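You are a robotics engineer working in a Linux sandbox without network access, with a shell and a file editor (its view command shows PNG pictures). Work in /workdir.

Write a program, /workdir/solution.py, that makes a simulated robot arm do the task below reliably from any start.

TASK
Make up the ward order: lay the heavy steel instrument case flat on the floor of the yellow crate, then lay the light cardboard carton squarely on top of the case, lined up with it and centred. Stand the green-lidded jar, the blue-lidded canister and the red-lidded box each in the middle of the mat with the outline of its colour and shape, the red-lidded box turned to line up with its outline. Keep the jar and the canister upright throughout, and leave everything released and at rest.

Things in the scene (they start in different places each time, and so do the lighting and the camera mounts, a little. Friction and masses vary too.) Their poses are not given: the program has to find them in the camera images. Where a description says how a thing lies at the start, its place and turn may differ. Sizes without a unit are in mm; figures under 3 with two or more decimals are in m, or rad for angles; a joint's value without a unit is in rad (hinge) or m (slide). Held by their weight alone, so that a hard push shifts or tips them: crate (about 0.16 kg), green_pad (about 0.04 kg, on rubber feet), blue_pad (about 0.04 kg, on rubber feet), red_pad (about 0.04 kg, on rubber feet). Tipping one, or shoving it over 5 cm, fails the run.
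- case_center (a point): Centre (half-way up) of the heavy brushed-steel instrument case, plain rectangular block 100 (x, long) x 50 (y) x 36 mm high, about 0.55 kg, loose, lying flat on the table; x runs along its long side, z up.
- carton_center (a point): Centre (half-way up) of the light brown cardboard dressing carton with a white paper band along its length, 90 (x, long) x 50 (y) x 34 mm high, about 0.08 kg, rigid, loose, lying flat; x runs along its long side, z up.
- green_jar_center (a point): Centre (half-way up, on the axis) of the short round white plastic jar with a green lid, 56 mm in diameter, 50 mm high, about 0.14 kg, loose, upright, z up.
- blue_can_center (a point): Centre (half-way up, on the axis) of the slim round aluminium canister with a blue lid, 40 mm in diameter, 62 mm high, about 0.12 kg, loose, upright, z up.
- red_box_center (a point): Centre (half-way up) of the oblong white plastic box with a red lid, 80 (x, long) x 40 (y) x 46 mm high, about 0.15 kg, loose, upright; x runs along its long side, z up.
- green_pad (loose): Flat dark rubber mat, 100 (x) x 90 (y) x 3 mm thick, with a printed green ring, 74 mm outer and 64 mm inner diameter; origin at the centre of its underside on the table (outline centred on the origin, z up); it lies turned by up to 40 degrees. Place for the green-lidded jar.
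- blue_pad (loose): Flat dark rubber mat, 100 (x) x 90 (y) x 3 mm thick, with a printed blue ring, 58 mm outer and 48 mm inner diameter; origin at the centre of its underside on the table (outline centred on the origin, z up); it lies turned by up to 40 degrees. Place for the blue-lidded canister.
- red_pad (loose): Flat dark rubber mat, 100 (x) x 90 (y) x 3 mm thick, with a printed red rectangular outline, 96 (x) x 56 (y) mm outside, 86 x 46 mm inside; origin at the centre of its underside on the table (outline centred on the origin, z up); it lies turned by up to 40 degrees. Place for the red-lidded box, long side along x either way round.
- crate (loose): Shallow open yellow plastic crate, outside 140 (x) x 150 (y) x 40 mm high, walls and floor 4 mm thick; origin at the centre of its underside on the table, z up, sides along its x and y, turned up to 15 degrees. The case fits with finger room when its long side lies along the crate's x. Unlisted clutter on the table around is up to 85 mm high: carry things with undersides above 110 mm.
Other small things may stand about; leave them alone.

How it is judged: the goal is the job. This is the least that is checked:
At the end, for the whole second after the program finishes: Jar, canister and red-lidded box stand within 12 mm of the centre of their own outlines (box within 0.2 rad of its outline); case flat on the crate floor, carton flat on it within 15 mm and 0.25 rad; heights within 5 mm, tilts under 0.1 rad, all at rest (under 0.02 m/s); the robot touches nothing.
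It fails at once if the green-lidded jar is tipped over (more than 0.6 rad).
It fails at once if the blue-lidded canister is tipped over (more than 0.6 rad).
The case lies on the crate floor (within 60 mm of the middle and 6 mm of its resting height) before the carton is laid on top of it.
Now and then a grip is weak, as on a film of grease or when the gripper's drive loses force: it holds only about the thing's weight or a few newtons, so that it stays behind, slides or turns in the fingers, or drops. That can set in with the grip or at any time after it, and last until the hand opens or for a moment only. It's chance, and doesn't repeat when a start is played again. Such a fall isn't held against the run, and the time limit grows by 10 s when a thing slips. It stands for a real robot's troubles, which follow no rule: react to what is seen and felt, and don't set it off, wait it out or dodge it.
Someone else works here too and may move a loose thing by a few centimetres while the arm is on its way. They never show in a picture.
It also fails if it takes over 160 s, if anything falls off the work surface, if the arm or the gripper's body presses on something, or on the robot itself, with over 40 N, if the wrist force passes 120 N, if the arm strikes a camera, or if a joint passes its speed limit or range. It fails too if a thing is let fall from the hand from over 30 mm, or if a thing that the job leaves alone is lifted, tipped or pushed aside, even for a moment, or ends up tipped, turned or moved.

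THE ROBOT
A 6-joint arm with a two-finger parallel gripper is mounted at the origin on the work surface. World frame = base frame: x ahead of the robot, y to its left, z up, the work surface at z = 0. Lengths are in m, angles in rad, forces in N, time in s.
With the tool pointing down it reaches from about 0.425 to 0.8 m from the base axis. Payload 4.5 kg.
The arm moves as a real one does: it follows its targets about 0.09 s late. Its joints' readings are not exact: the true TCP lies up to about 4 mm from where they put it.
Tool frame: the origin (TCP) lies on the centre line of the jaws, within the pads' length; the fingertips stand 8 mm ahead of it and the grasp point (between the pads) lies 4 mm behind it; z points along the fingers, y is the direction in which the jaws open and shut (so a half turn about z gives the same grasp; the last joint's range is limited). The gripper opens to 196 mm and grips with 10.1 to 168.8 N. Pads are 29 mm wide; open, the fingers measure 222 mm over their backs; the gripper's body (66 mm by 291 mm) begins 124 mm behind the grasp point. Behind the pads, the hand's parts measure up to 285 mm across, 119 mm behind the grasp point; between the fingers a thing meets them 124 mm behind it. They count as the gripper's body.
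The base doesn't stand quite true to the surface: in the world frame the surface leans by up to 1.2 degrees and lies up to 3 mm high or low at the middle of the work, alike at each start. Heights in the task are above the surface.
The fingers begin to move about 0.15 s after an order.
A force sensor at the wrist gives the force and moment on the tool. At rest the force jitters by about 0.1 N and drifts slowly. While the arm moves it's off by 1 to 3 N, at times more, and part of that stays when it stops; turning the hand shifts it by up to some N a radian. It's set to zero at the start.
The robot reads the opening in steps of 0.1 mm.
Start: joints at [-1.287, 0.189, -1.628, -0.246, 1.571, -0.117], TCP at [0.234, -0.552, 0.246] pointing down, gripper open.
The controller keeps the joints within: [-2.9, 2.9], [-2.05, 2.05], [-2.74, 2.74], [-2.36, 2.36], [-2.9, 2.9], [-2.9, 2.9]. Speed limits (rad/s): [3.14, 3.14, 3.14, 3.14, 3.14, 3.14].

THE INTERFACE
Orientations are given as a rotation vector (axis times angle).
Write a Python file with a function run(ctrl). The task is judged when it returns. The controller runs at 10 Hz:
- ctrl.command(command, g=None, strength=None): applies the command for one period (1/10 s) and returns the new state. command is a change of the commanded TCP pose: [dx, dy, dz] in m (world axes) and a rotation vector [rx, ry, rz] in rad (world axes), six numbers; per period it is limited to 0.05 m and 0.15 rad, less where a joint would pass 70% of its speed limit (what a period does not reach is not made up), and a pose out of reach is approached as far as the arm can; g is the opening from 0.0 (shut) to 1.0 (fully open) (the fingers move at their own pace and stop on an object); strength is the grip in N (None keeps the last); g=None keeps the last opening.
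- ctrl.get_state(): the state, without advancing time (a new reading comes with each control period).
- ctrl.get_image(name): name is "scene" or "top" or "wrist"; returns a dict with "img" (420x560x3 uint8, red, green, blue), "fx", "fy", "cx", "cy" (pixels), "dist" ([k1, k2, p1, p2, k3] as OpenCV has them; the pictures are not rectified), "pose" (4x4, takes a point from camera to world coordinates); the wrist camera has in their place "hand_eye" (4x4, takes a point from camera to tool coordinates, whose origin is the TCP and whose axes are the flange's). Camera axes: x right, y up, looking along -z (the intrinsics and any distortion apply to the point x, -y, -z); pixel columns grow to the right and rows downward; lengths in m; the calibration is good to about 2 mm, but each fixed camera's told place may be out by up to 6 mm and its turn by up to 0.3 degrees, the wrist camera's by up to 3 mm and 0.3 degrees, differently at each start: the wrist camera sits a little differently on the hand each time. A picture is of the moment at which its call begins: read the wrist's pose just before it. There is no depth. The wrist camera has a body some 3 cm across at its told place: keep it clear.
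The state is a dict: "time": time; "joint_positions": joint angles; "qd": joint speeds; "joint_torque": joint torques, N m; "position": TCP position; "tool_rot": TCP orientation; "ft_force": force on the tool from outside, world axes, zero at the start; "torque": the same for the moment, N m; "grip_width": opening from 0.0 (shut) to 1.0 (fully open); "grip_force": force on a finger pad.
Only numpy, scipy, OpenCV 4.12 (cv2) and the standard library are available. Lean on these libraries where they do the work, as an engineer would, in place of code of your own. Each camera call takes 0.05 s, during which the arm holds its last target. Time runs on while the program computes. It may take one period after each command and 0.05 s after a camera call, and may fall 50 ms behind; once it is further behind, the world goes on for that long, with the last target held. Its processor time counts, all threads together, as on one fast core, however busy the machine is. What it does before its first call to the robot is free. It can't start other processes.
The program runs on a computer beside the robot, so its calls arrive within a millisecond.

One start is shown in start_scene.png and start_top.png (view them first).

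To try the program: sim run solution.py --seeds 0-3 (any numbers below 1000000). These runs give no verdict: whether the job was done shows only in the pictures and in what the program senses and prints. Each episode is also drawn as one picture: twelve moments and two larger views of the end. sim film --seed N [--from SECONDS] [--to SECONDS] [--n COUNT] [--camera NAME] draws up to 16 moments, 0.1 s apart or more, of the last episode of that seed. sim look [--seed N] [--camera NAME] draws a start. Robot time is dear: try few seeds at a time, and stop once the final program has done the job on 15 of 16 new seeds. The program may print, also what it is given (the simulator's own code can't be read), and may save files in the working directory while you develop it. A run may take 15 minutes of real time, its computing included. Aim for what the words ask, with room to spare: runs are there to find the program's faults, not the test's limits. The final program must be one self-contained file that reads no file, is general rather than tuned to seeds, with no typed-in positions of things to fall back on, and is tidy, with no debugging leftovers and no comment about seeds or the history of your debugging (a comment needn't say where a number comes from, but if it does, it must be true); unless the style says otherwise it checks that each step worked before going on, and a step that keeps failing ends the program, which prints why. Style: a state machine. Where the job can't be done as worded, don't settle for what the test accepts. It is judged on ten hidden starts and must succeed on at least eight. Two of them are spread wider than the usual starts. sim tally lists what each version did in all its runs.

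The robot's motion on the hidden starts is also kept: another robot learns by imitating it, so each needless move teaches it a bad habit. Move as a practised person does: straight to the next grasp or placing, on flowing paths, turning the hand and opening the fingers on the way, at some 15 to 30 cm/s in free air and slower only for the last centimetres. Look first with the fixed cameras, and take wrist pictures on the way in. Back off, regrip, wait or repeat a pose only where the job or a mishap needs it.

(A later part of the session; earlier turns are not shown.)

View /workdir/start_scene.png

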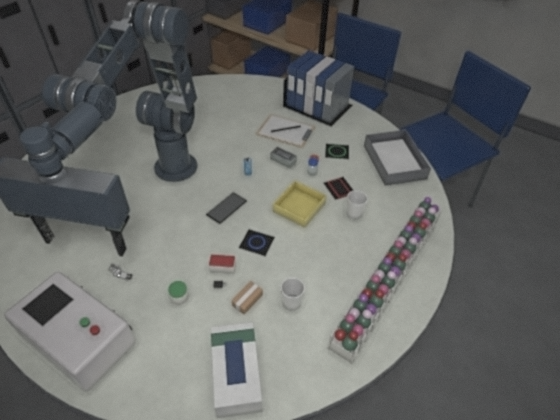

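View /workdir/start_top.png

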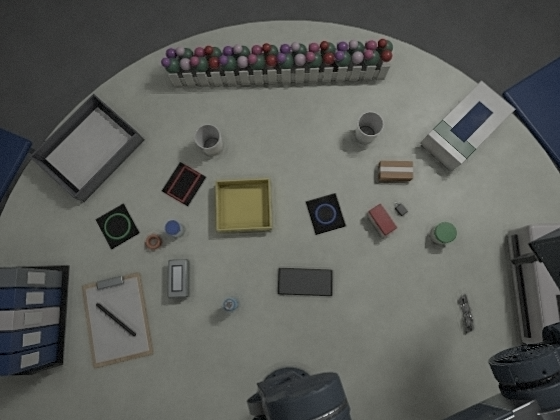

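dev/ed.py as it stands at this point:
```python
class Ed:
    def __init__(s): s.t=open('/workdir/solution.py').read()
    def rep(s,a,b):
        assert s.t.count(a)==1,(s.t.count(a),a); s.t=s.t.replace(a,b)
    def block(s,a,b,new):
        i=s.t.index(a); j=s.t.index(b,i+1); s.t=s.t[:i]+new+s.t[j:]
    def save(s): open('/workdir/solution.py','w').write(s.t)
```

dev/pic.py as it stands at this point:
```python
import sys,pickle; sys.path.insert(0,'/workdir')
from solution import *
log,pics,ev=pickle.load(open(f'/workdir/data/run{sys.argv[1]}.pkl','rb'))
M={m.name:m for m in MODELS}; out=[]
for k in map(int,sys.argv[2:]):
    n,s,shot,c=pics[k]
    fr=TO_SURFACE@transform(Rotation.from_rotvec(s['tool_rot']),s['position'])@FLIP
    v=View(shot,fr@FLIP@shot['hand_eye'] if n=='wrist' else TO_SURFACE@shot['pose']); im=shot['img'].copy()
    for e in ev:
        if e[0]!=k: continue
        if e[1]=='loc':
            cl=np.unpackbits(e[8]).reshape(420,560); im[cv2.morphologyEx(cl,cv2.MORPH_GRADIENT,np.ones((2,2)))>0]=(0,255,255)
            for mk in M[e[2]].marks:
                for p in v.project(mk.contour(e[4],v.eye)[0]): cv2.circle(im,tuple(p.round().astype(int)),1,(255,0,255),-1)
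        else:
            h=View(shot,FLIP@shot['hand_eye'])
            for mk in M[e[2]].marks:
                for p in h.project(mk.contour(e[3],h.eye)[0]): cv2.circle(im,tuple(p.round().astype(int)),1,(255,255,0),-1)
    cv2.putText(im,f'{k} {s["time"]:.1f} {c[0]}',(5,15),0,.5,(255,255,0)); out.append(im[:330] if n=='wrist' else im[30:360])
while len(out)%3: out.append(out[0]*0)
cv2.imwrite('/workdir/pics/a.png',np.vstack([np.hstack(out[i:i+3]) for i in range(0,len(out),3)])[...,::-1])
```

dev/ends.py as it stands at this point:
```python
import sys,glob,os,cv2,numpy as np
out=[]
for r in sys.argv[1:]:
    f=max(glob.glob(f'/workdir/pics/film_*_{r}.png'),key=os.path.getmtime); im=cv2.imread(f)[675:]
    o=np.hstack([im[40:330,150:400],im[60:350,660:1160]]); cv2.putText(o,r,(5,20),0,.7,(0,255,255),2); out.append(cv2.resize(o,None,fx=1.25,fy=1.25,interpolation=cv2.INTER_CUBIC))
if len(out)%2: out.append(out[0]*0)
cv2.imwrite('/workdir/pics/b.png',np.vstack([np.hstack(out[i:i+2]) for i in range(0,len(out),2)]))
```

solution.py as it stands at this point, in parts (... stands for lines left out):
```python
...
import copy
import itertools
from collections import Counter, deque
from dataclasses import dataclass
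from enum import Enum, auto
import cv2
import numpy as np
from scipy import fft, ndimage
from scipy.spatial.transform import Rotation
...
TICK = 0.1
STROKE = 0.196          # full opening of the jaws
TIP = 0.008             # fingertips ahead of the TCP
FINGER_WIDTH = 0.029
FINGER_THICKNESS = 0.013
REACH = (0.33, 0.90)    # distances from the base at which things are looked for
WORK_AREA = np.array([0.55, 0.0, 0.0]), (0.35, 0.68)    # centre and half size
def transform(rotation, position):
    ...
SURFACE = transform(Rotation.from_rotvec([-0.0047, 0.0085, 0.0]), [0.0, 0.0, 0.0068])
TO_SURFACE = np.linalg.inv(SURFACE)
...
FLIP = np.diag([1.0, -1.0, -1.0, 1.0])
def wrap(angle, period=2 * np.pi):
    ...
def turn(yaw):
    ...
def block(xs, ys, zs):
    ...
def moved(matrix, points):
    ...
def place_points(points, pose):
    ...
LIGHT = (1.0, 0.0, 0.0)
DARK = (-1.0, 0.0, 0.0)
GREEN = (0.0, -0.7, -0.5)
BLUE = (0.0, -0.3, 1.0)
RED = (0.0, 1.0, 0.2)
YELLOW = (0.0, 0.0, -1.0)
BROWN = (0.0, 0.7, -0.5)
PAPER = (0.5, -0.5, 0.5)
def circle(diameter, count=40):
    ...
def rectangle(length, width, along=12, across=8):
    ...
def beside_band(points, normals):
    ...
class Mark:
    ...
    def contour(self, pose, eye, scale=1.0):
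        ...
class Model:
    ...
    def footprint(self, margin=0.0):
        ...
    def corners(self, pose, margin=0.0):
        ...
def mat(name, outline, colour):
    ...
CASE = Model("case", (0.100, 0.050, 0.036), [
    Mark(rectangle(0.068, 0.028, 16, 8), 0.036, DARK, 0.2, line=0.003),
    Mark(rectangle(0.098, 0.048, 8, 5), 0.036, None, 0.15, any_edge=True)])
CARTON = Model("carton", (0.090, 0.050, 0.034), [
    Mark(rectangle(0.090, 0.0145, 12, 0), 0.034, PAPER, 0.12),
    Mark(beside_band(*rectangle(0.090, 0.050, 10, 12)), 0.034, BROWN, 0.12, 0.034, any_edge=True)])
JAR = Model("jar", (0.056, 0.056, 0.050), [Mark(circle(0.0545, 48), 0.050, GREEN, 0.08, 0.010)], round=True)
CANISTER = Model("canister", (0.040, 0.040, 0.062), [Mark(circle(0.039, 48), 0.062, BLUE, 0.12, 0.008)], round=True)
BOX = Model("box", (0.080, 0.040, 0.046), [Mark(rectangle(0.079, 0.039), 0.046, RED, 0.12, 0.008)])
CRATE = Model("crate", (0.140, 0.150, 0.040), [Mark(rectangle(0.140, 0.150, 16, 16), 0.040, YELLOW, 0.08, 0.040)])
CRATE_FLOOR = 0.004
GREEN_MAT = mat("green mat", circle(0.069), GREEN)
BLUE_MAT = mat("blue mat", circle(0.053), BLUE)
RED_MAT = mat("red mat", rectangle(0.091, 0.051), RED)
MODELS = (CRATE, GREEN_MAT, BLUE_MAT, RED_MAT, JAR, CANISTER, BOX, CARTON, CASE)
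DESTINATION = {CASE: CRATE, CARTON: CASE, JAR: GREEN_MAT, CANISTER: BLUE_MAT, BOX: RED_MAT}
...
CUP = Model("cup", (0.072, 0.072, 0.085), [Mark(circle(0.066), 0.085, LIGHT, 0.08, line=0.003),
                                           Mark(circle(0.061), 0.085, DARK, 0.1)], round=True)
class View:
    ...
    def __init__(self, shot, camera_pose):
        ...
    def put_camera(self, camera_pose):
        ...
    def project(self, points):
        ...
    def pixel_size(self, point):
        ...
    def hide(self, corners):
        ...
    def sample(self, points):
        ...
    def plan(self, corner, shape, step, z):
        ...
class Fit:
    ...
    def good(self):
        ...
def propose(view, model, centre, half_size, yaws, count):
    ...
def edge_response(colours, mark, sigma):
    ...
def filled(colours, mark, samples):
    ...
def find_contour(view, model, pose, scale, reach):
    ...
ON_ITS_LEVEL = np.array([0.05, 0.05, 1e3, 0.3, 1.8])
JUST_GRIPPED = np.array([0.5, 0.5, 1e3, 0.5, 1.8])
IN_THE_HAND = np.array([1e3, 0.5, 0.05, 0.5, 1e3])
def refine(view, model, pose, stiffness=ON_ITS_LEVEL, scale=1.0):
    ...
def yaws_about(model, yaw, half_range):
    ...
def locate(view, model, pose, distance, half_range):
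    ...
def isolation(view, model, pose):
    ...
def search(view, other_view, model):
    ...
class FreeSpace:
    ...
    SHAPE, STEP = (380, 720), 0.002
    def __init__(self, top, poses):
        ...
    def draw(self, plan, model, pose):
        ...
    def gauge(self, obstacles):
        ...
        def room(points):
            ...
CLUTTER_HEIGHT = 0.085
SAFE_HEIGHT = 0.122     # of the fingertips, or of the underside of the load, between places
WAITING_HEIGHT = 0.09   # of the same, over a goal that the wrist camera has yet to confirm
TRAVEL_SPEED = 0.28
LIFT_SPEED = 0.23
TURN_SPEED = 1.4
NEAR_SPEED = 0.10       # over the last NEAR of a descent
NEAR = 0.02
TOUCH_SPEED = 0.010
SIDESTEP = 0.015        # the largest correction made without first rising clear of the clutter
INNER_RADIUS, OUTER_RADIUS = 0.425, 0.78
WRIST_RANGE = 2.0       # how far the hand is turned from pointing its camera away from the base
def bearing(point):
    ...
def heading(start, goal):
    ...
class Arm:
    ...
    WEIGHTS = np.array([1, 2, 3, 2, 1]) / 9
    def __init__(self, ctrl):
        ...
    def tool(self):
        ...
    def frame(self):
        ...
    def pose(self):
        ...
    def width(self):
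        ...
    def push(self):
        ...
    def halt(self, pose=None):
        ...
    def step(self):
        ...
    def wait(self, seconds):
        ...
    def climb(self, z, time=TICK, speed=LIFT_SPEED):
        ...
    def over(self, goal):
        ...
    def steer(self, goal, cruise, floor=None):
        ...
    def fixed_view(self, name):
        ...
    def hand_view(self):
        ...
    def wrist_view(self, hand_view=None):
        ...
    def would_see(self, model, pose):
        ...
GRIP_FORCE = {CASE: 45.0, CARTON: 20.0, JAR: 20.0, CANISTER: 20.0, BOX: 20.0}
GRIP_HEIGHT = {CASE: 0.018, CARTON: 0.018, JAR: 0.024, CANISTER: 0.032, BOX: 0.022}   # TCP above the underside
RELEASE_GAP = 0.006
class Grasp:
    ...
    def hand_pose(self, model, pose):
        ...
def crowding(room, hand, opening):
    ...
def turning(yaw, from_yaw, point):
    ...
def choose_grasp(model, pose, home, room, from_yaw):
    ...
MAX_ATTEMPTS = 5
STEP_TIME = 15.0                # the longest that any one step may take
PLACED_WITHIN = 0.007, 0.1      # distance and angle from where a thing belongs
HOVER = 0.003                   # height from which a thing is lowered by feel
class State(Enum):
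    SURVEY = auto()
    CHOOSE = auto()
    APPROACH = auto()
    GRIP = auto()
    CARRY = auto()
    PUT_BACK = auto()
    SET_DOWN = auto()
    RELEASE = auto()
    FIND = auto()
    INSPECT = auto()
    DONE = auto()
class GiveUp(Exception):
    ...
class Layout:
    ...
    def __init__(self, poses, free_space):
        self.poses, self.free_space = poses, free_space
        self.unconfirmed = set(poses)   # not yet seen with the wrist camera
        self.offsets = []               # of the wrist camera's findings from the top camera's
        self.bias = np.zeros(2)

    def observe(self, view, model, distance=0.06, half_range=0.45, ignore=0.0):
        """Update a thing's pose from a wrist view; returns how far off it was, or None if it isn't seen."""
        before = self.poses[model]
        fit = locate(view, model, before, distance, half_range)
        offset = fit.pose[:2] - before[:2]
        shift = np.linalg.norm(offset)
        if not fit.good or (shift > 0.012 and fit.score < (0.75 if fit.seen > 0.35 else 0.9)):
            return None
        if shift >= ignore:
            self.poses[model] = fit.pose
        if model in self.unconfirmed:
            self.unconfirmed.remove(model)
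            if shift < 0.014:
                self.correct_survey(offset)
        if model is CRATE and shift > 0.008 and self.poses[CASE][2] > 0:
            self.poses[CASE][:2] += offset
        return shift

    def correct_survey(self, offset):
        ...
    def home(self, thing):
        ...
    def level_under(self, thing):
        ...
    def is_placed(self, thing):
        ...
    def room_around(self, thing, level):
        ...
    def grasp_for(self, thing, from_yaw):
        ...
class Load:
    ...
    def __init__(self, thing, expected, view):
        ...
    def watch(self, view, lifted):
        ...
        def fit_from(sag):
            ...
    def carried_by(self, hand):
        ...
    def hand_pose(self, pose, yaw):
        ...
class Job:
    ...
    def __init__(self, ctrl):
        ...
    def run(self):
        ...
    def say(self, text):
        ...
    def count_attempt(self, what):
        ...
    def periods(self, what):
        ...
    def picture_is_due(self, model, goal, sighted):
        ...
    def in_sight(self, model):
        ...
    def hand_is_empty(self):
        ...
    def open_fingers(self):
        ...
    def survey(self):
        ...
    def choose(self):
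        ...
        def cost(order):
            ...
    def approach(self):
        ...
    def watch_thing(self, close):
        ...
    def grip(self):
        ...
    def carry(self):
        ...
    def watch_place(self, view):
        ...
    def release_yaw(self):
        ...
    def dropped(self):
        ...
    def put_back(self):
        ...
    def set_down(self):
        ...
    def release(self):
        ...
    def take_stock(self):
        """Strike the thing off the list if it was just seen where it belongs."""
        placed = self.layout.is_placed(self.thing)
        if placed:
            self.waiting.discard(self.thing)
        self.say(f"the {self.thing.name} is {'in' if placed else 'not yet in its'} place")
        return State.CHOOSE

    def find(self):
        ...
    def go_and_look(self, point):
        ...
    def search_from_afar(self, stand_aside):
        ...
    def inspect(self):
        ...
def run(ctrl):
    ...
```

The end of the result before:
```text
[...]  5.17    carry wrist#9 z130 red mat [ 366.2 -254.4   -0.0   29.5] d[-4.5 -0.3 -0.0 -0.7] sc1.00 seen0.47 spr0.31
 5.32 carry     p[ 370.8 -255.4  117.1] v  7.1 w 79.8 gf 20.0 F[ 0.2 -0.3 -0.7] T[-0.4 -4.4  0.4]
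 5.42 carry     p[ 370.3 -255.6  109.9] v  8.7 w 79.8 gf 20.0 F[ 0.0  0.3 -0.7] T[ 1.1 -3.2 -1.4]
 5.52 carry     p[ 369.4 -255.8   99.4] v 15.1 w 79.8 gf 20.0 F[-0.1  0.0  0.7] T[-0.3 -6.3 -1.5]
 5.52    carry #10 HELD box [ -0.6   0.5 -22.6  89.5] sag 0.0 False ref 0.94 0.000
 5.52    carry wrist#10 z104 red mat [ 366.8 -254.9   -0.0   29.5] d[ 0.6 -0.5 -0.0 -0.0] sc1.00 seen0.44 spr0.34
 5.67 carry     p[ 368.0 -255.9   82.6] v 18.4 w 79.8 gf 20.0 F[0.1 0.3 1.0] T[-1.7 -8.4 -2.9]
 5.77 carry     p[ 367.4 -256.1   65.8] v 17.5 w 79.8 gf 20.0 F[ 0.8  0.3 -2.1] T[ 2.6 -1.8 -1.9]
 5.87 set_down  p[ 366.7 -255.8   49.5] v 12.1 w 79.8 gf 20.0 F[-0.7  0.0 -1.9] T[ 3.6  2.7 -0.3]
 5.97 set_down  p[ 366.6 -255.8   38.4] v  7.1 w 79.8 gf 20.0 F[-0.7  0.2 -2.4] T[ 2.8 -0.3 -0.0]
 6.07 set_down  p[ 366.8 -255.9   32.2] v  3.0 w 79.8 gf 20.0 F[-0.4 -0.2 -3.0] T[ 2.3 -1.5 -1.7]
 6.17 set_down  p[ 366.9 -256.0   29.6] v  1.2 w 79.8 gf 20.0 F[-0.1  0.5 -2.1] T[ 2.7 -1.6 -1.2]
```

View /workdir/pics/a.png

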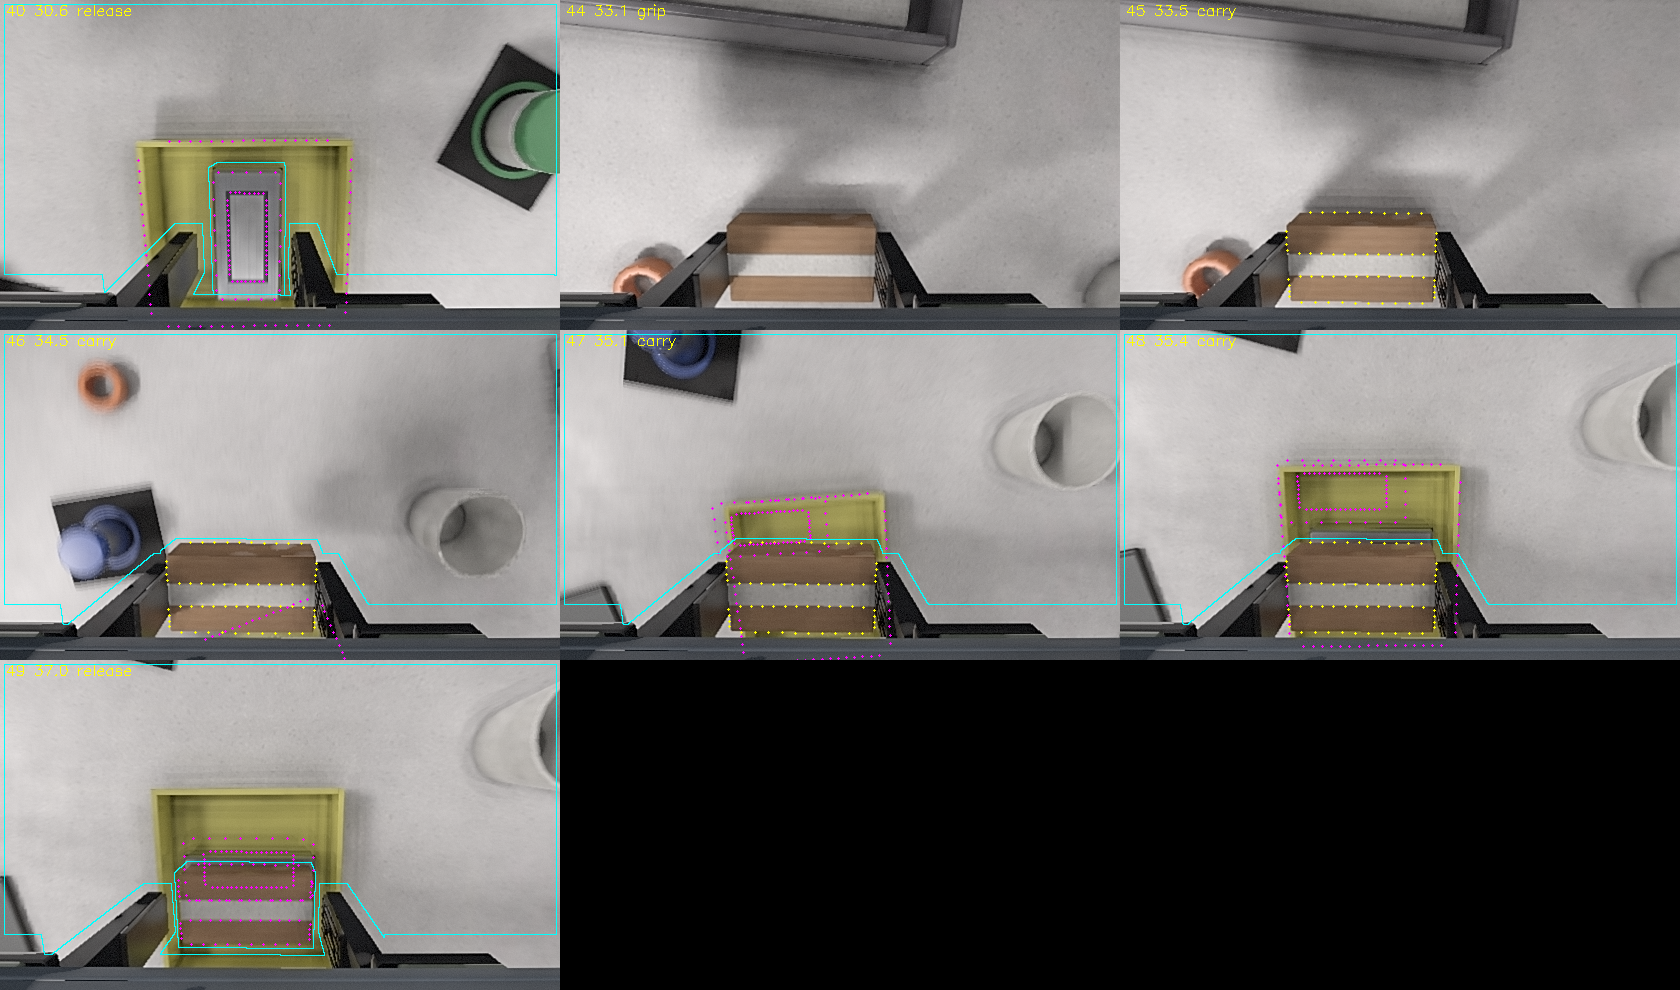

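```bash
cd /workdir; python3 - <<'E'
import sys; sys.path.insert(0,'dev')
from ed import Ed
e=Ed()
e.rep('''        if model is CRATE and shift > 0.008 and self.poses[CASE][2] > 0:
            self.poses[CASE][:2] += offset
''','''        if model is CASE:
            self.case_in_crate = None
        elif model is CRATE and self.case_in_crate is not None:
            self.poses[CASE] = self.poses[CRATE] + self.case_in_crate
''')
e.rep('''        self.bias = np.zeros(2)
''','''        self.bias = np.zeros(2)
        self.case_in_crate = None       # while the laid case is out of sight, it is taken to go with the crate
''')
e.rep('''        placed = self.layout.is_placed(self.thing)
        if placed:
            self.waiting.discard(self.thing)
''','''        layout, placed = self.layout, self.layout.is_placed(self.thing)
        if placed:
            self.waiting.discard(self.thing)
            if self.thing is CASE:
                layout.case_in_crate = layout.poses[CASE] - layout.poses[CRATE]
''')
e.save()
E
python3 dev/pic.py 26 41 42 43; python3 - <<'E'
import sys,pickle; sys.path.insert(0,'/workdir')
from solution import *
np.set_printoptions(precision=2,suppress=True,linewidth=190)
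log,pics,ev=pickle.load(open(f'/workdir/data/run26.pkl','rb'))
n,s,shot,c=pics[42]
fr=TO_SURFACE@transform(Rotation.from_rotvec(s['tool_rot']),s['position'])@FLIP
v=View(shot,fr@FLIP@shot['hand_eye']); p=[e for e in ev if e[0]==42 and e[2]=='carton'][0][4]
o=find_contour(v,CARTON,p,1,3); print(o[2],o[3])
print(v.sample(place_points(np.array([[0,0,.034],[0,.015,.034],[0,-.015,.034],[0,.05,0]]),p)[None])[0])
E
```

View /workdir/pics/a.png

```text
[-0.05  0.03 -0.16 -0.11 -0.07 -0.2   0.09  0.01  0.05 -0.07 -0.18 -0.12  2.29  2.13  2.24  2.02  1.58  1.86  1.66  1.96  1.71  1.32  0.45  1.35  1.94 -0.34 -0.81  0.63  0.89  0.86 -0.4
 -0.13 -1.14  1.16 -0.39 -0.61 -0.91  0.68 -1.48 -1.92 -1.59 -0.86 -1.61 -1.04 -0.98  0.02 -1.61 -0.49 -1.41 -0.61 -1.52 -0.82 -1.3  -0.87 -1.14 -0.82 -0.29 -0.46 -0.4  -0.35] [1.   1.   1.   1.   1.   1.   1.   1.   1.   1.   1.   1.   1.   1.   1.   1.   1.   1.   1.   1.   1.   1.   1.   1.   1.   0.87 0.51 1.   0.57 0.73 0.99 0.5  0.66 0.84 1.   1.   0.46
 0.6  0.75 0.67 0.88 0.83 1.   0.72 1.   0.83 1.   0.95 0.96 1.   1.   1.   1.   1.   1.   1.   1.   1.   1.   1.  ]
[[[ 0.19  0.   -0.01]
  [-0.19  0.15 -0.13]
  [-0.17  0.16 -0.13]
  [ 0.17 -0.    0.  ]]]
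```

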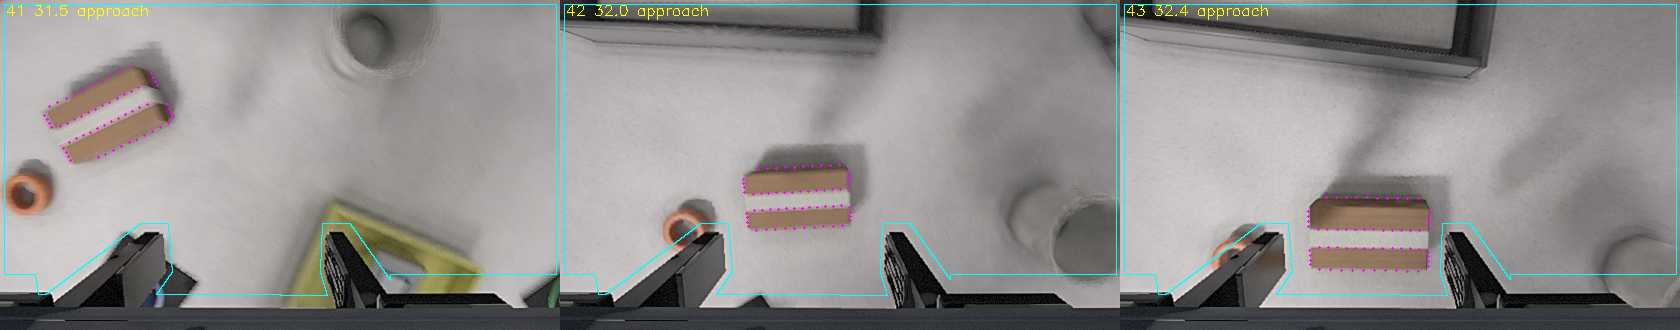

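```bash
cd /workdir; awk 'length>120{print FILENAME": "FNR}' solution.py; python3 - <<'E'
import re,collections
t=open('solution.py').read()
for n in set(re.findall(r'(?m)^(?:def |class |    def )?([A-Za-z_]+)(?: =|\(|:)',t)):
    if len(re.findall(r'\b'+n+r'\b',t))<2: print('unused?',n)
E
sim run solution.py --seeds 1000-1007 | grep -v -e ' is in place' -e drawn | sed 's/(forces smoothed.*limit)//'; python3 dev/ends.py $(seq 1000 1007)
```

View /workdir/pics/b.png

```text
unused? inspect
unused? set_down
unused? release
unused? approach
unused? survey
unused? put_back
seed 1000: ran (39.73 s, 1.48 s of it while the program computed)
  peaks : {'wrist_N': 13.09, 'joint_speed': 0.32}; upsets: ['green_jar was moved 30 mm at 6.2 s']
  printed:
     24.4 s  the grip on the carton is weak
     31.3 s  the grip on the canister is weak
     38.3 s  the order is made up
seed 1001: ran (36.68 s, 1.48 s of it while the program computed)
  peaks : {'wrist_N': 22.75, 'joint_speed': 0.36}; upsets: ['green_jar was moved 31 mm at 7.3 s']
  printed:
     35.3 s  the order is made up
seed 1002: ran (43.83 s, 1.18 s of it while the program computed)
  peaks : {'wrist_N': 22.93, 'joint_speed': 0.42}
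  printed:
     34.3 s  the grip on the canister is weak
     42.4 s  the order is made up
seed 1003: ran (37.93 s, 0.73 s of it while the program computed)
  peaks : {'wrist_N': 13.33, 'joint_speed': 0.45}; upsets: ['green_jar was moved 34 mm at 11.7 s']
  printed:
     36.5 s  the order is made up
seed 1004: ran (39.18 s, 1.27 s of it while the program computed)
  peaks : {'wrist_N': 18.88, 'joint_speed': 0.6}; upsets: ['green_jar was moved 32 mm at 3.2 s']
  printed:
     37.8 s  the order is made up
seed 1005: ran (35.83 s, 0.98 s of it while the program computed)
  peaks : {'wrist_N': 11.41, 'joint_speed': 0.5}
  printed:
     34.4 s  the order is made up
seed 1006: ran (35.78 s, 1.27 s of it while the program computed)
  peaks : {'wrist_N': 16.15, 'joint_speed': 0.35}; upsets: ['green_jar was moved 27 mm at 2.1 s']
  printed:
     34.4 s  the order is made up
seed 1007: ran (44.43 s, 1.02 s of it while the program computed)
  peaks : {'wrist_N': 13.23, 'joint_speed': 0.33}; upsets: ['green_jar was moved 19 mm at 8.9 s']
  printed:
     11.1 s  the grip on the canister is weak
     43.0 s  the order is made up
8 run
```

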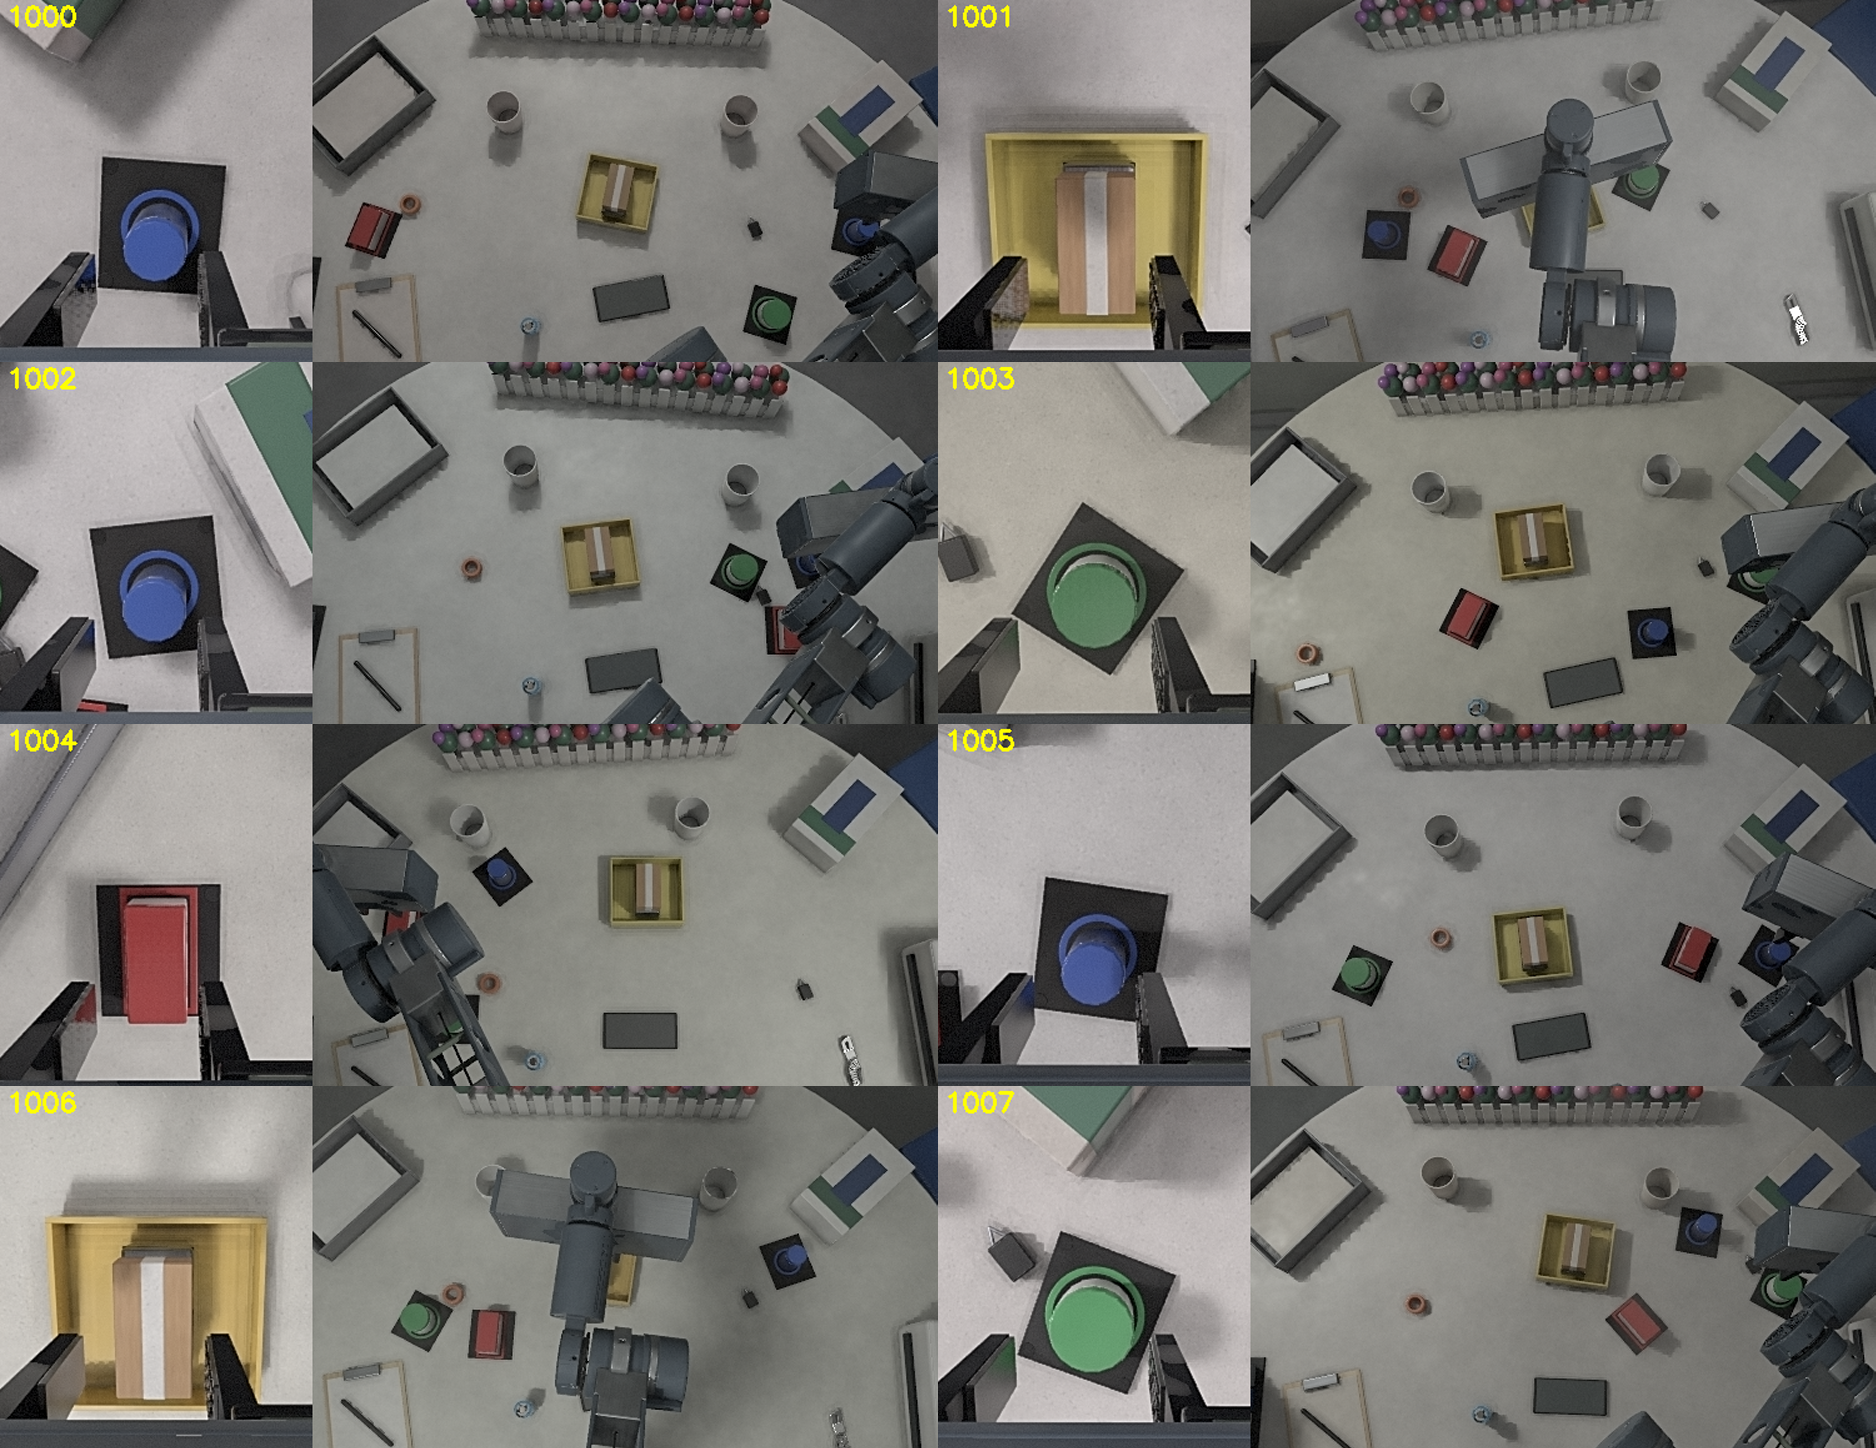

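```bash
cd /workdir; sim run solution.py --seeds 1008-1015 | grep -v -e ' is in place' -e drawn | sed 's/(forces smoothed.*limit)//'; python3 dev/ends.py $(seq 1008 1015); for i in $(seq 1000 1015); do sim look --seed $i --camera top >/dev/null; done; python3 - <<'E'
import cv2,glob,os,numpy as np
out=[]
for r in range(1000,1016):
    f=max(glob.glob(f'pics/film_*_{r}.png'),key=os.path.getmtime); e=cv2.resize(cv2.imread(f)[675:,600:],(560,420),interpolation=cv2.INTER_AREA); s=cv2.imread(f'pics/look_{r}.png')
    s=cv2.resize(s,(560,420)); a,b=(cv2.cvtColor(x,cv2.COLOR_BGR2GRAY).astype(float) for x in(s,e)); b*=np.median(a[100:300])/np.median(b[100:300])
    o=np.clip(np.dstack([b,b,a])*1.4,0,255).astype('u1')[90:340,50:510].copy(); cv2.putText(o,str(r),(5,20),0,.6,(0,255,255),2); out.append(o)
cv2.imwrite('pics/a.png',np.vstack([np.hstack(out[i:i+4]) for i in range(0,16,4)]))
E
sim tally solution.py
```

View /workdir/pics/b.png

View /workdir/pics/a.png

```text
seed 1008: ran (35.99 s, 0.79 s of it while the program computed)
  peaks : {'wrist_N': 10.01, 'joint_speed': 0.49}; upsets: ['green_jar was moved 19 mm at 1.7 s']
  printed:
     28.3 s  the grip on the box is weak
     34.6 s  the order is made up
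seed 1009: ran (37.65 s, 0.95 s of it while the program computed)
  peaks : {'wrist_N': 11.72, 'joint_speed': 0.43}; upsets: ['green_jar was moved 32 mm at 5.9 s']
  printed:
     36.2 s  the order is made up
seed 1010: ran (39.99 s, 0.94 s of it while the program computed)
  peaks : {'wrist_N': 20.98, 'joint_speed': 0.62}
  printed:
     38.6 s  the order is made up
seed 1011: ran (39.7 s, 0.85 s of it while the program computed)
  peaks : {'wrist_N': 10.49, 'joint_speed': 0.59}; upsets: ['green_jar was moved 32 mm at 8.9 s']
  printed:
     38.3 s  the order is made up
seed 1012: ran (37.06 s, 0.71 s of it while the program computed)
  peaks : {'wrist_N': 10.55, 'joint_speed': 0.56}
  printed:
      9.1 s  the grip on the box is weak
     35.7 s  the order is made up
seed 1013: ran (35.96 s, 0.71 s of it while the program computed)
  peaks : {'wrist_N': 13.39, 'joint_speed': 0.54}; upsets: ['green_jar was moved 30 mm at 1.9 s']
  printed:
     34.6 s  the order is made up
seed 1014: ran (38.64 s, 0.69 s of it while the program computed)
  peaks : {'wrist_N': 11.17, 'joint_speed': 0.35}
  printed:
     31.7 s  the grip on the carton is weak
     37.2 s  the order is made up
seed 1015: ran (38.98 s, 0.68 s of it while the program computed)
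  peaks : {'wrist_N': 12.95, 'joint_speed': 0.37}; upsets: ['green_jar was moved 29 mm at 8.0 s']
  printed:
     37.6 s  the order is made up
8 run
version 1, dev/cap.py: 24 runs, on seeds 0-23; peak wrist force 0 N, highest fall 0 mm, largest shift of a thing to be left alone 0 mm
version 2, dev/explore.py: 1 runs, on seeds 3; peak wrist force 39 N, highest fall 0 mm, largest shift of a thing to be left alone 0 mm
version 3, dev/dbg.py: 2 runs, on seeds 3-4; peak wrist force 22 N, highest fall 0 mm, largest shift of a thing to be left alone 0 mm
version 4, dev/dbg.py: 8 runs, on seeds 5-12; peak wrist force 19 N, highest fall 0 mm, largest shift of a thing to be left alone 0 mm
version 5, dev/dbg.py: 8 runs, on seeds 11,13-19; peak wrist force 22 N, highest fall 0 mm, largest shift of a thing to be left alone 0 mm
version 6, dev/dbg.py: 8 runs, on seeds 14,17,19-24; peak wrist force 31 N, highest fall 0 mm, largest shift of a thing to be left alone 0 mm
version 7, dev/dbg.py: 3 runs, on seeds 25-27; peak wrist force 12 N, highest fall 96 mm, largest shift of a thing to be left alone 19 mm
version 8, dev/dbg.py: 2 runs, on seeds 26,28; peak wrist force 31 N, highest fall 0 mm, largest shift of a thing to be left alone 0 mm
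version 9, solution.py as it stands: 16 runs, on seeds 1000-1015; peak wrist force 23 N, highest fall 0 mm, largest shift of a thing to be left alone 0 mm
[ WARN:0@0.052] global loadsave.cpp:275 findDecoder imread_('pics/look_1000.png'): can't open/read file: check file path/integrity
Traceback (most recent call last):
  File "<stdin>", line 5, in <module>
cv2.error: OpenCV(4.12.0) /io/opencv/modules/imgproc/src/resize.cpp:4208: error: (-215:Assertion failed) !ssize.empty() in function 'resize'
```

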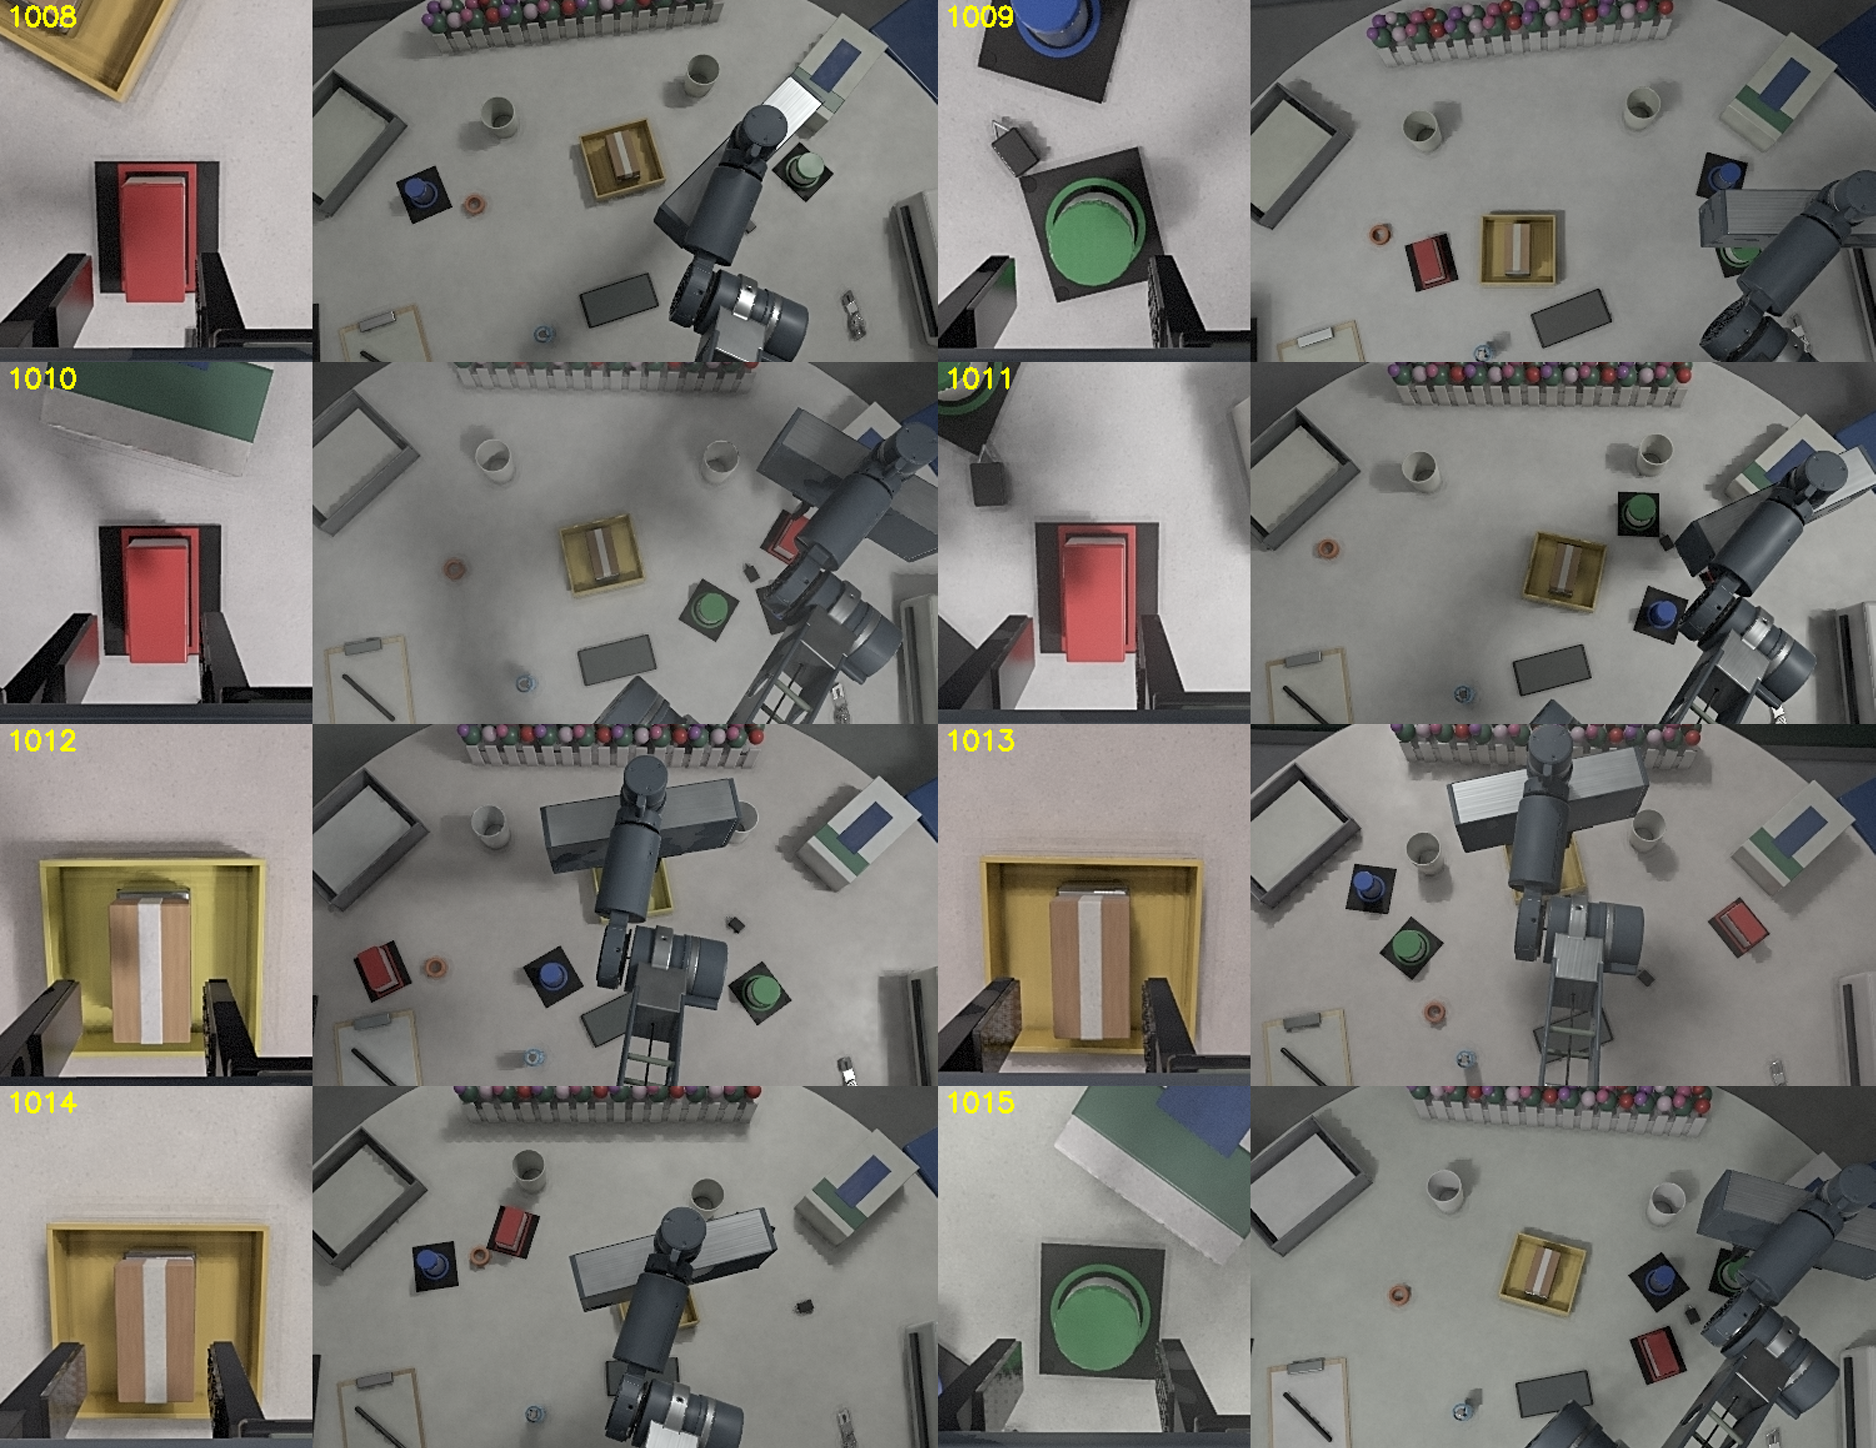

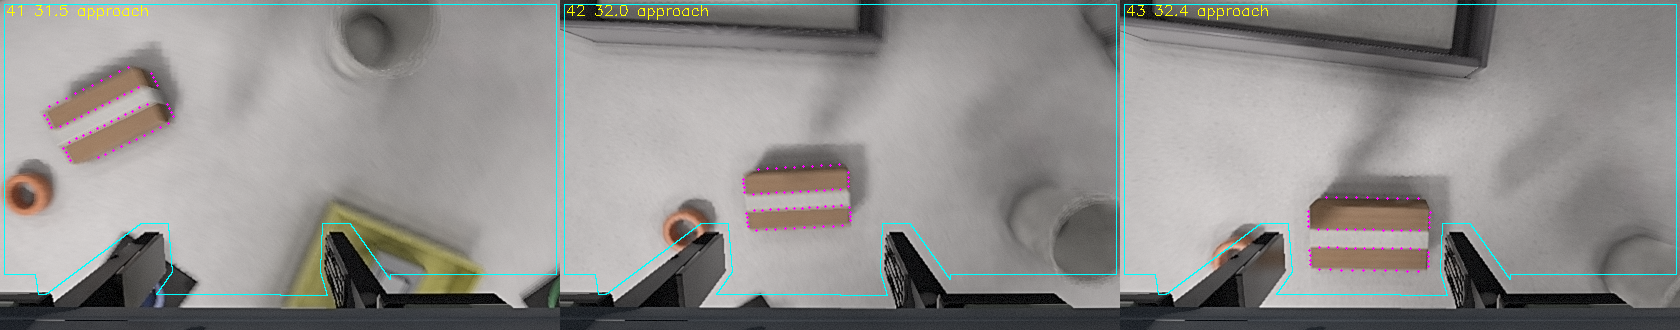

